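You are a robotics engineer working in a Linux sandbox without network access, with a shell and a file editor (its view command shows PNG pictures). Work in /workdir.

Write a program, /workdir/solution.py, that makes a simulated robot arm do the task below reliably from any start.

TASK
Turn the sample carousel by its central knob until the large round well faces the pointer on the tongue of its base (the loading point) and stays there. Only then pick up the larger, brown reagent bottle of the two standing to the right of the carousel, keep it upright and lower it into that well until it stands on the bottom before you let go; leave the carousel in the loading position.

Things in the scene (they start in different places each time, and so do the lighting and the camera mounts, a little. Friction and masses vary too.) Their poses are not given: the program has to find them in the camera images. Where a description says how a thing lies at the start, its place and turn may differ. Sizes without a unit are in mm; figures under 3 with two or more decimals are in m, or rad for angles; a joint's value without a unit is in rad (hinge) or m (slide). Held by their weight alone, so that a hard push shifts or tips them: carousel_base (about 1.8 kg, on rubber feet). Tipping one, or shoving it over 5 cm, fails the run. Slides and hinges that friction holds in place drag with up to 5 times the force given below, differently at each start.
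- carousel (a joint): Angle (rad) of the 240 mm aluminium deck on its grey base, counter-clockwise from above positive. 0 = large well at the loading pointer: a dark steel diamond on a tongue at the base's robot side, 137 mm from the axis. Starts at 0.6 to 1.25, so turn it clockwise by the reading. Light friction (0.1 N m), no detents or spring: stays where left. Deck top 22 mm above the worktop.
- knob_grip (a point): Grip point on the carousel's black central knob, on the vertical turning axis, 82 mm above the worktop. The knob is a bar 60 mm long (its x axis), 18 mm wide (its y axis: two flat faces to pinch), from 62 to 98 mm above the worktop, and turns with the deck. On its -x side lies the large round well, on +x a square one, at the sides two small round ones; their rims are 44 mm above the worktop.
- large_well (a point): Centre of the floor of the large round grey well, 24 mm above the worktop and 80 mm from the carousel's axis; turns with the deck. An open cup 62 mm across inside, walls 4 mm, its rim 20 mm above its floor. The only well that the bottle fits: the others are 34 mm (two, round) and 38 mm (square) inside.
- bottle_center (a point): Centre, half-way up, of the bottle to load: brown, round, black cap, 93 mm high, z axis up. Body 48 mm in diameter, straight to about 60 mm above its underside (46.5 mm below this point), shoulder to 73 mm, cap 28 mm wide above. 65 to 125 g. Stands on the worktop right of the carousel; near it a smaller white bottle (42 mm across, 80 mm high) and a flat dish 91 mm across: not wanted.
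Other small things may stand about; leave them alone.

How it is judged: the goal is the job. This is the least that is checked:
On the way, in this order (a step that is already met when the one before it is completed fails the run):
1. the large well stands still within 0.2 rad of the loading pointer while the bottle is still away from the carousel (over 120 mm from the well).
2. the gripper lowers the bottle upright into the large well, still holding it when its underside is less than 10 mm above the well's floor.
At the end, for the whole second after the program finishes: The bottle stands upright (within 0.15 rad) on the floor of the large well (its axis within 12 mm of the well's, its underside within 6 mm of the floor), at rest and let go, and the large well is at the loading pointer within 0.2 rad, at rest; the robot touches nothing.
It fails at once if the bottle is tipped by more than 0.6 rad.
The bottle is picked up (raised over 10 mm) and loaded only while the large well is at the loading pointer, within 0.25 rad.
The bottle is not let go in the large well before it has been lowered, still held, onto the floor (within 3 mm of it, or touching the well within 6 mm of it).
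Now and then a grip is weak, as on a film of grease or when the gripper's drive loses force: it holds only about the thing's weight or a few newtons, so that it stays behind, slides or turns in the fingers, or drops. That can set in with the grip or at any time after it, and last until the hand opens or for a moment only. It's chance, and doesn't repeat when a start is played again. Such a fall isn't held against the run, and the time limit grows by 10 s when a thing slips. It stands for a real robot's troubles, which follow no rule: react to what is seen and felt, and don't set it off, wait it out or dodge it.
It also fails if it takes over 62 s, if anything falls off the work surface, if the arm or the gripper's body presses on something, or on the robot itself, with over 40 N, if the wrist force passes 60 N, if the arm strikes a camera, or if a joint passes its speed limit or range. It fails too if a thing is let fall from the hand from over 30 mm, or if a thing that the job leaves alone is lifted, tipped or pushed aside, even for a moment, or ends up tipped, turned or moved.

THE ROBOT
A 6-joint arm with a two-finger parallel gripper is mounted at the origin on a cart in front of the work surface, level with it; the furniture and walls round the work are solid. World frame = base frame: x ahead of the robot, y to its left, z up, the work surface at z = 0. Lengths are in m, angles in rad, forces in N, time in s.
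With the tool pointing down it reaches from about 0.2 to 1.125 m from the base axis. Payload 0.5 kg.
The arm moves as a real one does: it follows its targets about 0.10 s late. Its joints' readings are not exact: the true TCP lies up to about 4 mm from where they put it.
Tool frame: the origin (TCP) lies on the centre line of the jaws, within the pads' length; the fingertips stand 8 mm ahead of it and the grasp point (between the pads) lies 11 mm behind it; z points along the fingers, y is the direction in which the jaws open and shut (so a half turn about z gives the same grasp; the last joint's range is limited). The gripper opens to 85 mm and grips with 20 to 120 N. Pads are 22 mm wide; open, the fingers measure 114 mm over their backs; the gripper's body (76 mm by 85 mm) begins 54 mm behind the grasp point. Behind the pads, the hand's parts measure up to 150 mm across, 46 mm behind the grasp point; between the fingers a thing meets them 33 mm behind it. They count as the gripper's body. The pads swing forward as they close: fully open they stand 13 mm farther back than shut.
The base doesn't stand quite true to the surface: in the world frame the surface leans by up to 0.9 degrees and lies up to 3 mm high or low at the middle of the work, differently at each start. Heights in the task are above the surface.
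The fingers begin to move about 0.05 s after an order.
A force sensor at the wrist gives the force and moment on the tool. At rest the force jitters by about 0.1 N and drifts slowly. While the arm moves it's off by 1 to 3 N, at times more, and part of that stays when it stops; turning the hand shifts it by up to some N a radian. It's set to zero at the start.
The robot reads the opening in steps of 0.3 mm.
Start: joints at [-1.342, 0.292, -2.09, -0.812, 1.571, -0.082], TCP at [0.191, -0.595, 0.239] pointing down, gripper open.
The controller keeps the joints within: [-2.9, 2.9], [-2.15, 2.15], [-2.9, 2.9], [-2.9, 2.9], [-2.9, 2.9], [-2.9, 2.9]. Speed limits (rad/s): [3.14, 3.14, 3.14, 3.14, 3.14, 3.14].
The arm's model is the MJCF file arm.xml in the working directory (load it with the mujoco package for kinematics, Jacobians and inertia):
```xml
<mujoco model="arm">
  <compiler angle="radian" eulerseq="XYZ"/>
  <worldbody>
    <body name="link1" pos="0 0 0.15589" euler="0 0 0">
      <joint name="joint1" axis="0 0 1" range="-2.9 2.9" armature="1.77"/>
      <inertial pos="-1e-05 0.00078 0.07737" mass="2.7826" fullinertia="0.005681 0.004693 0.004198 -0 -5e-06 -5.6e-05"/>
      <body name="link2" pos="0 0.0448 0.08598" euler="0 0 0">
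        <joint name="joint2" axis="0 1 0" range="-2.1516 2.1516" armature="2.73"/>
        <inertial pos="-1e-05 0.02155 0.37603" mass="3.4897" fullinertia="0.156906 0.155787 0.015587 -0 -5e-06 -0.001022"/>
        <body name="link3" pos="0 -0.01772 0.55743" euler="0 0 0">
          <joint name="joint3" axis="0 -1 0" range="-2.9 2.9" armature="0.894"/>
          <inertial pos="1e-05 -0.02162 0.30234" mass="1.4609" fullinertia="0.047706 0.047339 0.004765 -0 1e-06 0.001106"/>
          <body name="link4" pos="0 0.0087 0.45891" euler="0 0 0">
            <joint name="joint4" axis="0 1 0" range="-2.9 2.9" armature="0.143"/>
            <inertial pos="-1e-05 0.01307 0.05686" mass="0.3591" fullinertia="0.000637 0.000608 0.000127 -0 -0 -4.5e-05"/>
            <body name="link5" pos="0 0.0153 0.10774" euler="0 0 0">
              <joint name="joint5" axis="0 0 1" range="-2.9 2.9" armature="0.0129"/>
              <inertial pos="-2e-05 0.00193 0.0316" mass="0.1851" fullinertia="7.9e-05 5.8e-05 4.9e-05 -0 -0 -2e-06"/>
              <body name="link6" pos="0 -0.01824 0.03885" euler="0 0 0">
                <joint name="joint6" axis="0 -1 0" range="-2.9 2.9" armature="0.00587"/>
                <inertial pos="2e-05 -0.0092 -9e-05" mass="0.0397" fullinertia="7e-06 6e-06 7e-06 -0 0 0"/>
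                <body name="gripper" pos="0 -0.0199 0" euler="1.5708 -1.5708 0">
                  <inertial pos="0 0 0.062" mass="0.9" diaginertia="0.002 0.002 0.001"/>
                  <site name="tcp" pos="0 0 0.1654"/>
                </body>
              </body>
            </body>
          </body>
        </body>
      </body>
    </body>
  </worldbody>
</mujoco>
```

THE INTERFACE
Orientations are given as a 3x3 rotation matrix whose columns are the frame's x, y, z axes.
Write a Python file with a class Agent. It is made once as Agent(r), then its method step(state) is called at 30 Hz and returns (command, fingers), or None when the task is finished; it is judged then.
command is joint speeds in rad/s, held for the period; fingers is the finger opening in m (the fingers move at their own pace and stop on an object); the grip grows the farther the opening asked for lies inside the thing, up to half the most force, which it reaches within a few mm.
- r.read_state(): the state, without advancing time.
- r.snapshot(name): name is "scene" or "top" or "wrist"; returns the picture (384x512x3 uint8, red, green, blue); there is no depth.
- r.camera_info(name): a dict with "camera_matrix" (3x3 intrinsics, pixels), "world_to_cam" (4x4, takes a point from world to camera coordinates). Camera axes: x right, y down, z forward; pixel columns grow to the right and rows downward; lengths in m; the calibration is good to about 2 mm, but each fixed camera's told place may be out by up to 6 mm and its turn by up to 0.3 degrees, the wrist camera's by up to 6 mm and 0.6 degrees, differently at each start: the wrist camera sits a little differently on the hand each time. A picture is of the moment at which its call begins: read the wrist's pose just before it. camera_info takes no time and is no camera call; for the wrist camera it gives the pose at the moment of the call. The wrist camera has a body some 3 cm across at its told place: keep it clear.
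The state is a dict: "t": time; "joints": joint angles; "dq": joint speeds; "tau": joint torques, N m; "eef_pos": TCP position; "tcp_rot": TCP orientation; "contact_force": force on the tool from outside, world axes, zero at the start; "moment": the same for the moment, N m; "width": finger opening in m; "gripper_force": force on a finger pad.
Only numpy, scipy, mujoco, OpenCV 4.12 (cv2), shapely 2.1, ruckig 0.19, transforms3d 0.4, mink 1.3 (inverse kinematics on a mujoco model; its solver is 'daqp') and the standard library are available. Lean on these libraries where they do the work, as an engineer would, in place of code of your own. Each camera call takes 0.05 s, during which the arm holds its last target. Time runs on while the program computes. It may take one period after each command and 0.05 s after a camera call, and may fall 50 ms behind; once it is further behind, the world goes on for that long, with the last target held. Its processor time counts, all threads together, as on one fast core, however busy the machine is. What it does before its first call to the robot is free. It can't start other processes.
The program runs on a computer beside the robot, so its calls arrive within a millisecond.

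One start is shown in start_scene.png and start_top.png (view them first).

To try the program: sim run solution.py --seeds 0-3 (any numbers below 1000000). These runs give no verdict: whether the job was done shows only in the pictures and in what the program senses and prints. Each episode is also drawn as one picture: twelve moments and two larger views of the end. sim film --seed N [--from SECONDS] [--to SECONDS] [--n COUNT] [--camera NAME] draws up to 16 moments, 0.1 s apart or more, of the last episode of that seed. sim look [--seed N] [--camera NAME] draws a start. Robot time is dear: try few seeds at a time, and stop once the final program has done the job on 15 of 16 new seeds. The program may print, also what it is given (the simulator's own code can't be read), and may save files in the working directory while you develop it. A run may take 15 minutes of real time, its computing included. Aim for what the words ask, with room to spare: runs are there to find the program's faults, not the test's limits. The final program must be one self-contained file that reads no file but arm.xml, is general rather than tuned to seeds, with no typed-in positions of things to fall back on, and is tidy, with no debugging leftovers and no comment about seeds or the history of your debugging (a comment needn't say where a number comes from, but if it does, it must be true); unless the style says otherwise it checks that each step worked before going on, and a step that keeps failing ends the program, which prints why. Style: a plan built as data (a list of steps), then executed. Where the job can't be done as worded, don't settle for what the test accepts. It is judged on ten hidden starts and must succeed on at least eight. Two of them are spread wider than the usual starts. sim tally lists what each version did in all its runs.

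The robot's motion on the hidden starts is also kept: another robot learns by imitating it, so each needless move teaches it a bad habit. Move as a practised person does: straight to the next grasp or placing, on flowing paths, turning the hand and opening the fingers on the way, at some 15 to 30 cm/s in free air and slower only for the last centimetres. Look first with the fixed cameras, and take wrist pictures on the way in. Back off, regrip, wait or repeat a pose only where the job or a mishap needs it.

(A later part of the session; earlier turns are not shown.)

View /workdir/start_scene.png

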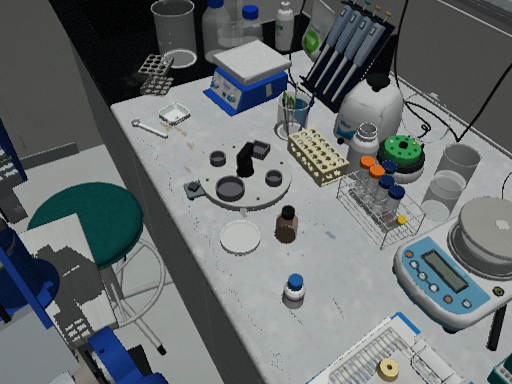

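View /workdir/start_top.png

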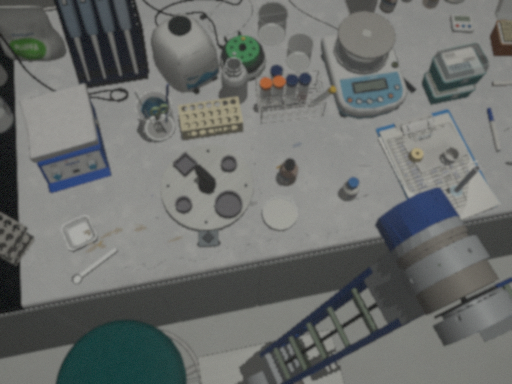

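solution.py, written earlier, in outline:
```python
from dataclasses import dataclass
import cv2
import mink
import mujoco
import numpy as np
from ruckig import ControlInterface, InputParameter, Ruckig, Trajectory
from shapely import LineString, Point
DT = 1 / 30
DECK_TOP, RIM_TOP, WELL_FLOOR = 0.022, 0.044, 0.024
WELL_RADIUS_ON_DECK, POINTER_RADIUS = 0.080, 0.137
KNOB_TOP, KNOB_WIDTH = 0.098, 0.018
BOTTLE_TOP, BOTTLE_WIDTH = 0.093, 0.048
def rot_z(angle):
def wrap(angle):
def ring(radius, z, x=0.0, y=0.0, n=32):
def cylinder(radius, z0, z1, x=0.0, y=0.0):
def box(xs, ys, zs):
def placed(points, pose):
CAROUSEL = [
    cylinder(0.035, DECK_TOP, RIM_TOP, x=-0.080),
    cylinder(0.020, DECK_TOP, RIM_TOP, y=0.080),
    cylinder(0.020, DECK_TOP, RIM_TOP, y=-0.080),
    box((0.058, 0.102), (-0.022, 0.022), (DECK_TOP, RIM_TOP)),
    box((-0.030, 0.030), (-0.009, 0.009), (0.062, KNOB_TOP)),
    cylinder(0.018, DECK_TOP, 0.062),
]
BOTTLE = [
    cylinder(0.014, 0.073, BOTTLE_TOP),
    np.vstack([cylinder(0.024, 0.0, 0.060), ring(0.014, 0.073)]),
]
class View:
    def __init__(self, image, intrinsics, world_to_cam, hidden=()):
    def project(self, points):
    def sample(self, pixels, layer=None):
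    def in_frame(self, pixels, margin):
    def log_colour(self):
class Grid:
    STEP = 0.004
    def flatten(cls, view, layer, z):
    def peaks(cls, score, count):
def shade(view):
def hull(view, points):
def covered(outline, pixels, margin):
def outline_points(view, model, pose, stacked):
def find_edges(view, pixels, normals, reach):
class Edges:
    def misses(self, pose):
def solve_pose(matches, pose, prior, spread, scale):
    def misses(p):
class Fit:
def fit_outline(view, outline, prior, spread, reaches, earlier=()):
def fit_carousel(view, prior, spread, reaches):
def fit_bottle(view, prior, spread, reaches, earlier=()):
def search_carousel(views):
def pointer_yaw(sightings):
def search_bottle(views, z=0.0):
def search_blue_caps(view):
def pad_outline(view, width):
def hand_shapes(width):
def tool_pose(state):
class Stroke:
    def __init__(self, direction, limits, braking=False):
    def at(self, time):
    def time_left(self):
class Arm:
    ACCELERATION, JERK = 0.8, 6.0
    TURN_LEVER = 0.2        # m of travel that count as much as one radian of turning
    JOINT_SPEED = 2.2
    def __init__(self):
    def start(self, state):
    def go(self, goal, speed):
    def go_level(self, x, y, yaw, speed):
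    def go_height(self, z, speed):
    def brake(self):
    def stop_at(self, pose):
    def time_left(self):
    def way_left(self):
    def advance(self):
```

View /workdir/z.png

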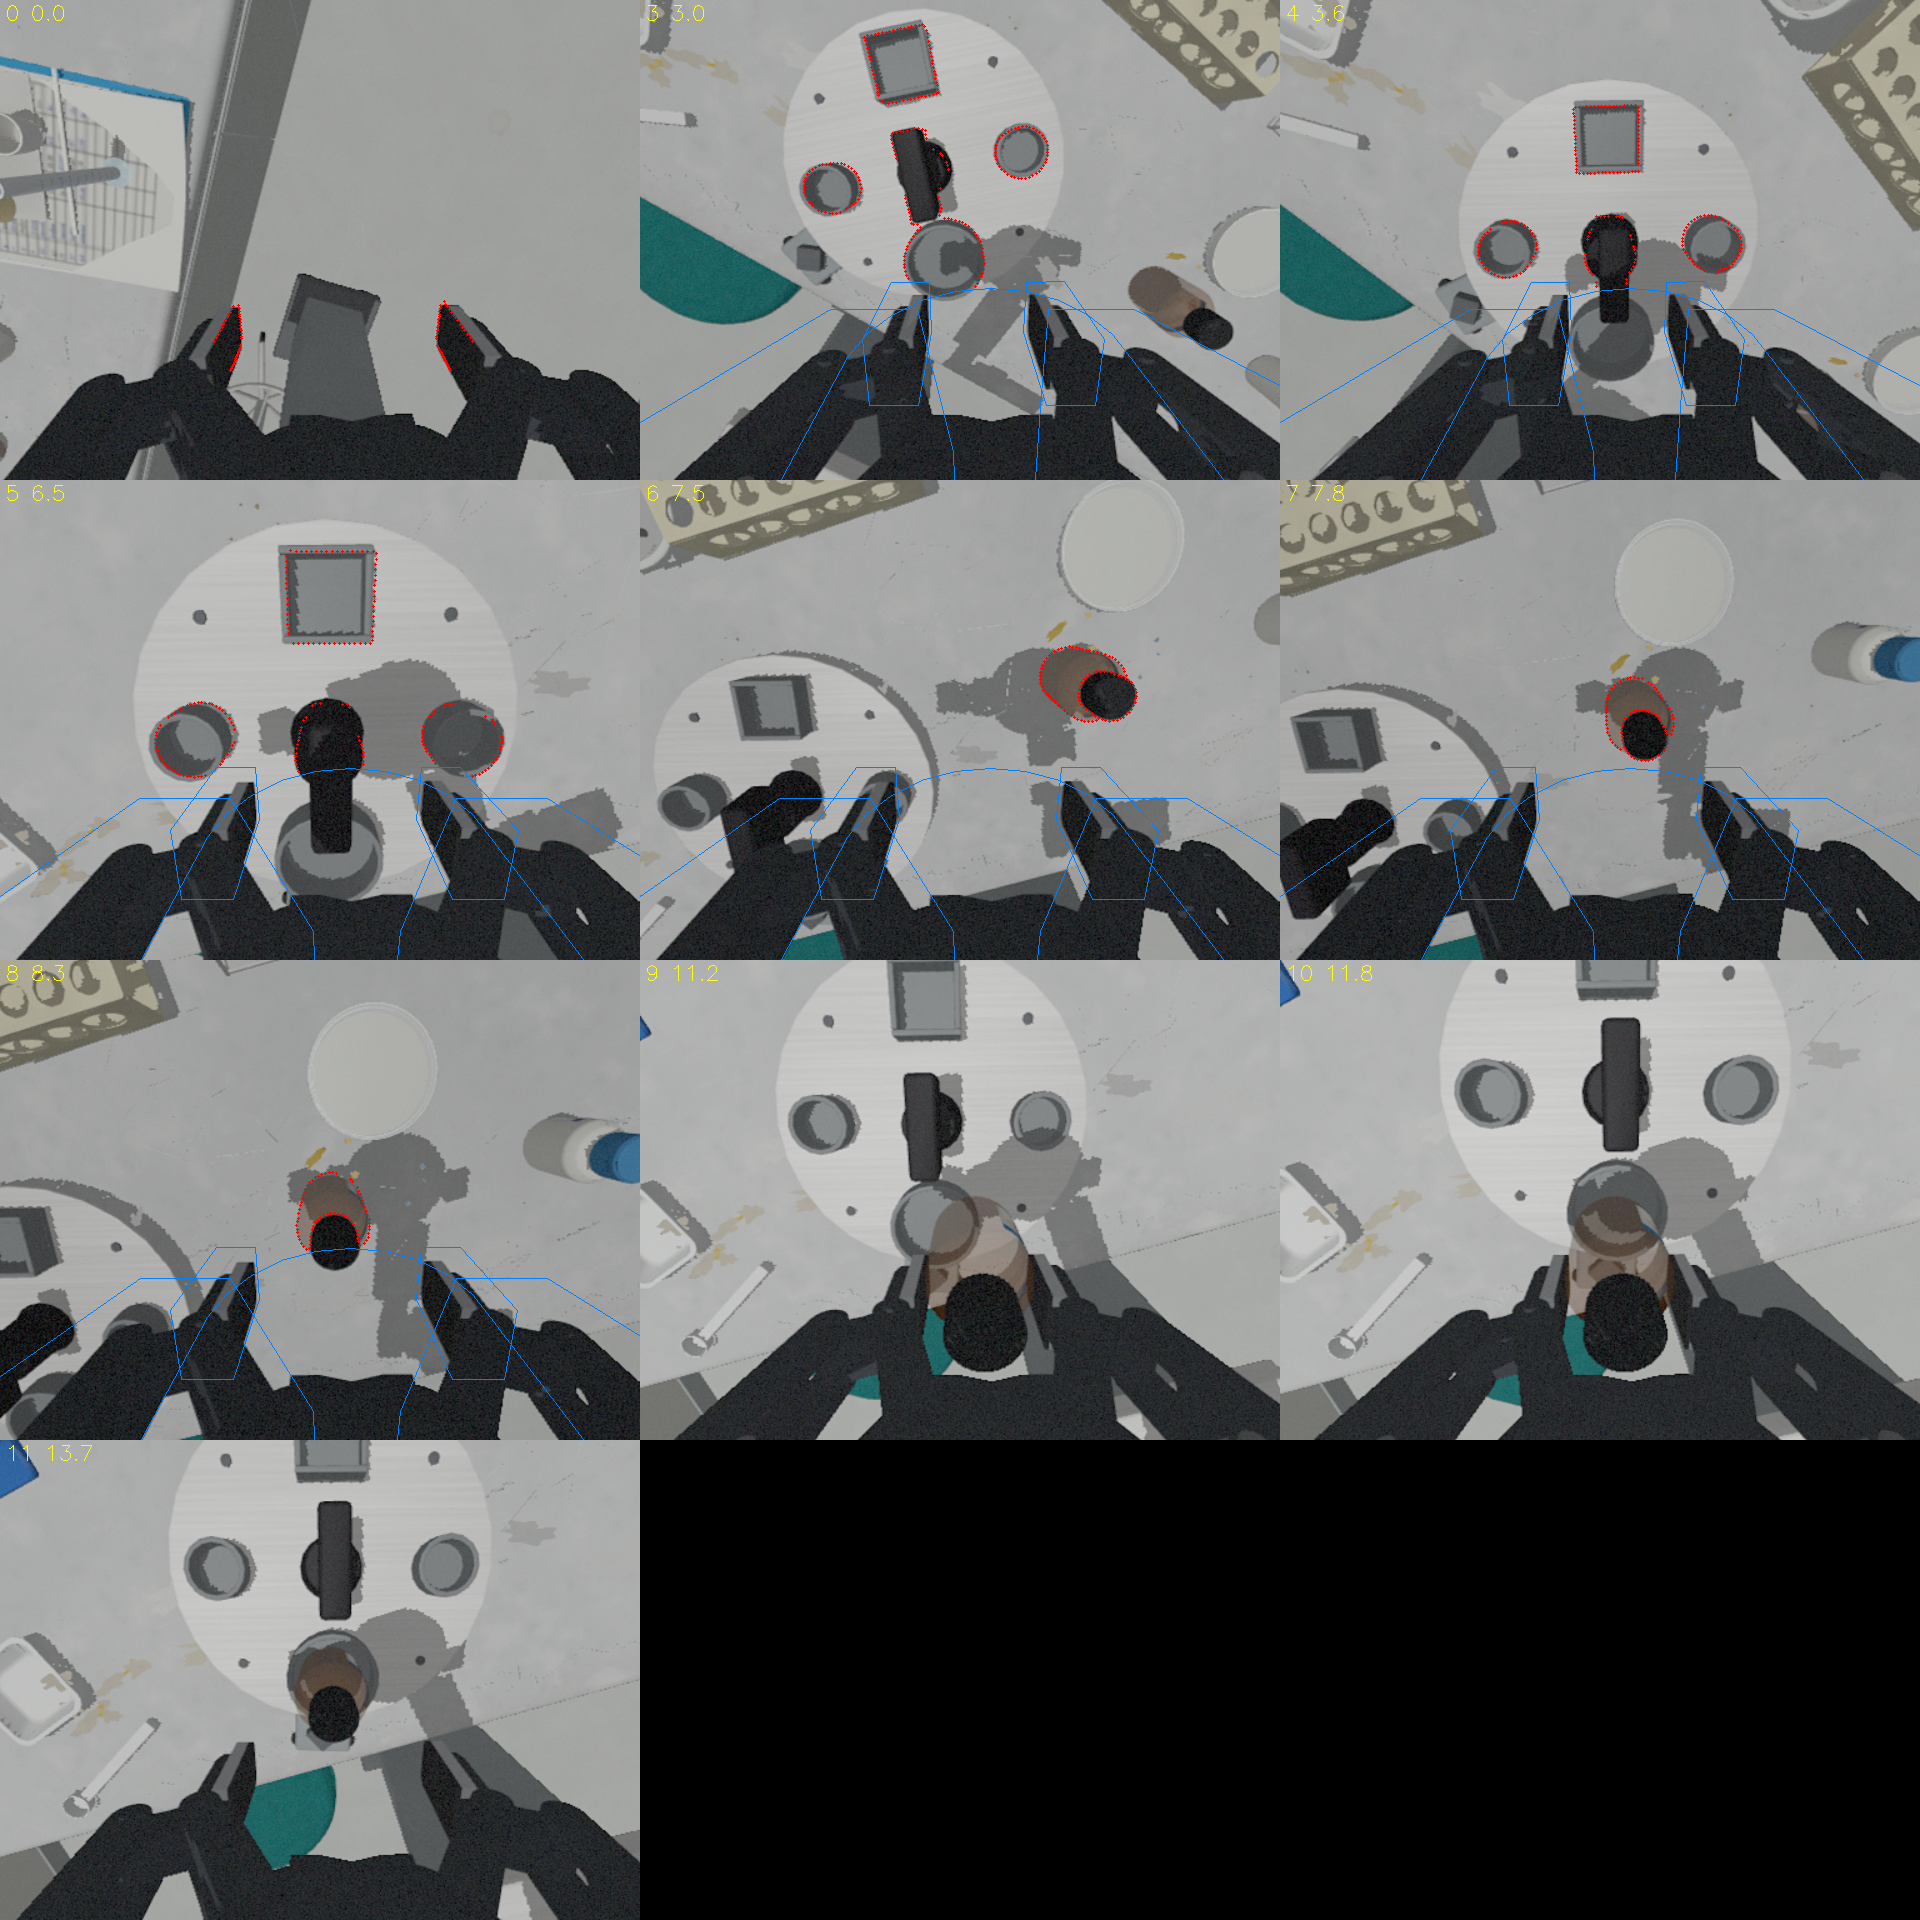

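```bash
cd /workdir; cat > dims.py <<'E'
import pickle,glob,cv2,numpy as np
import solution as S
from solution import *
from scipy.optimize import least_squares
np.set_printoptions(precision=4,suppress=True,linewidth=200)
def model(d):
    rs,ys,hs,xs,st,sz,rl,sr=d
    return [cylinder(rl,.022,.044,x=-.08),cylinder(rs,.022,.044,y=ys),cylinder(rs,.022,.044,y=-ys),box((xs-hs,xs+hs),(-hs,hs),(.022,.044)),box((-.03,.03),(-.009,.009),(.062,.098)),cylinder(st,.022,.034)]+[cylinder(.0035,.022,.024,sr*np.cos(a),sr*np.sin(a)) for a in np.pi/4+np.arange(4)*np.pi/2]
d=np.array([.021,.08,.023,.08,.021,.03,.035,.104])
out=[]
for fn in sorted(glob.glob('data/run_*.pkl')):
    R=pickle.load(open(fn,'rb'))
    for f in R['fits']:
        if f['snap']>=3 and f['pose'][1]>0.05 and f['hidden']:
            v=View(f['image'],np.eye(3),f['P'],f['hidden'][1:]); S.CAROUSEL[:]=model(d)
            g=fit_carousel(v,f['pose'],[.02,.02,.01,.3],(6,4,2,2))
            print(f['snap'],g.pose,g.support)
            if len(out)<6:
                o=cv2.resize((255*(v.image[:,:,::-1]/255.)**.55).astype(np.uint8),None,fx=4,fy=4,interpolation=cv2.INTER_CUBIC)
                dia=box((-.008,.008),(-.008,.008),(.012,.024))@rot_z(np.pi/4).T+[-.137,0,0]
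                for q in v.project(placed(dia,[*g.pose[:3],R['loading']])): cv2.circle(o,tuple(((q+.5)*4).astype(int)),2,(0,255,0),-1)
                for q in v.project(placed(g.edges.points,g.pose)): cv2.circle(o,tuple(((q+.5)*4).astype(int)),1,(0,0,255),-1)
                out.append(o[:1200,400:1500])
cv2.imwrite('z.png',np.vstack([np.hstack(out[0:2]),np.hstack(out[4:6])]))
E
python dims.py
```

View /workdir/z.png

```text
3 [ 0.5352  0.184  -0.0141  1.1363] 0.592948717948718
4 [ 0.5365  0.1835 -0.007   1.1402] 0.6797153024911032
5 [ 0.5368  0.1838 -0.0061  1.1427] 0.6514657980456026
6 [ 0.5368  0.1838 -0.0061  1.1428] 0.6547231270358306
7 [ 0.5334  0.1857 -0.0081  0.3926] 0.5317725752508361
3 [ 0.5136  0.122  -0.0065  0.7833] 0.6710963455149501
4 [ 0.5138  0.1194 -0.0036  0.8071] 0.7153284671532847
5 [ 0.5147  0.123  -0.0011 -0.2844] 0.6666666666666666
```

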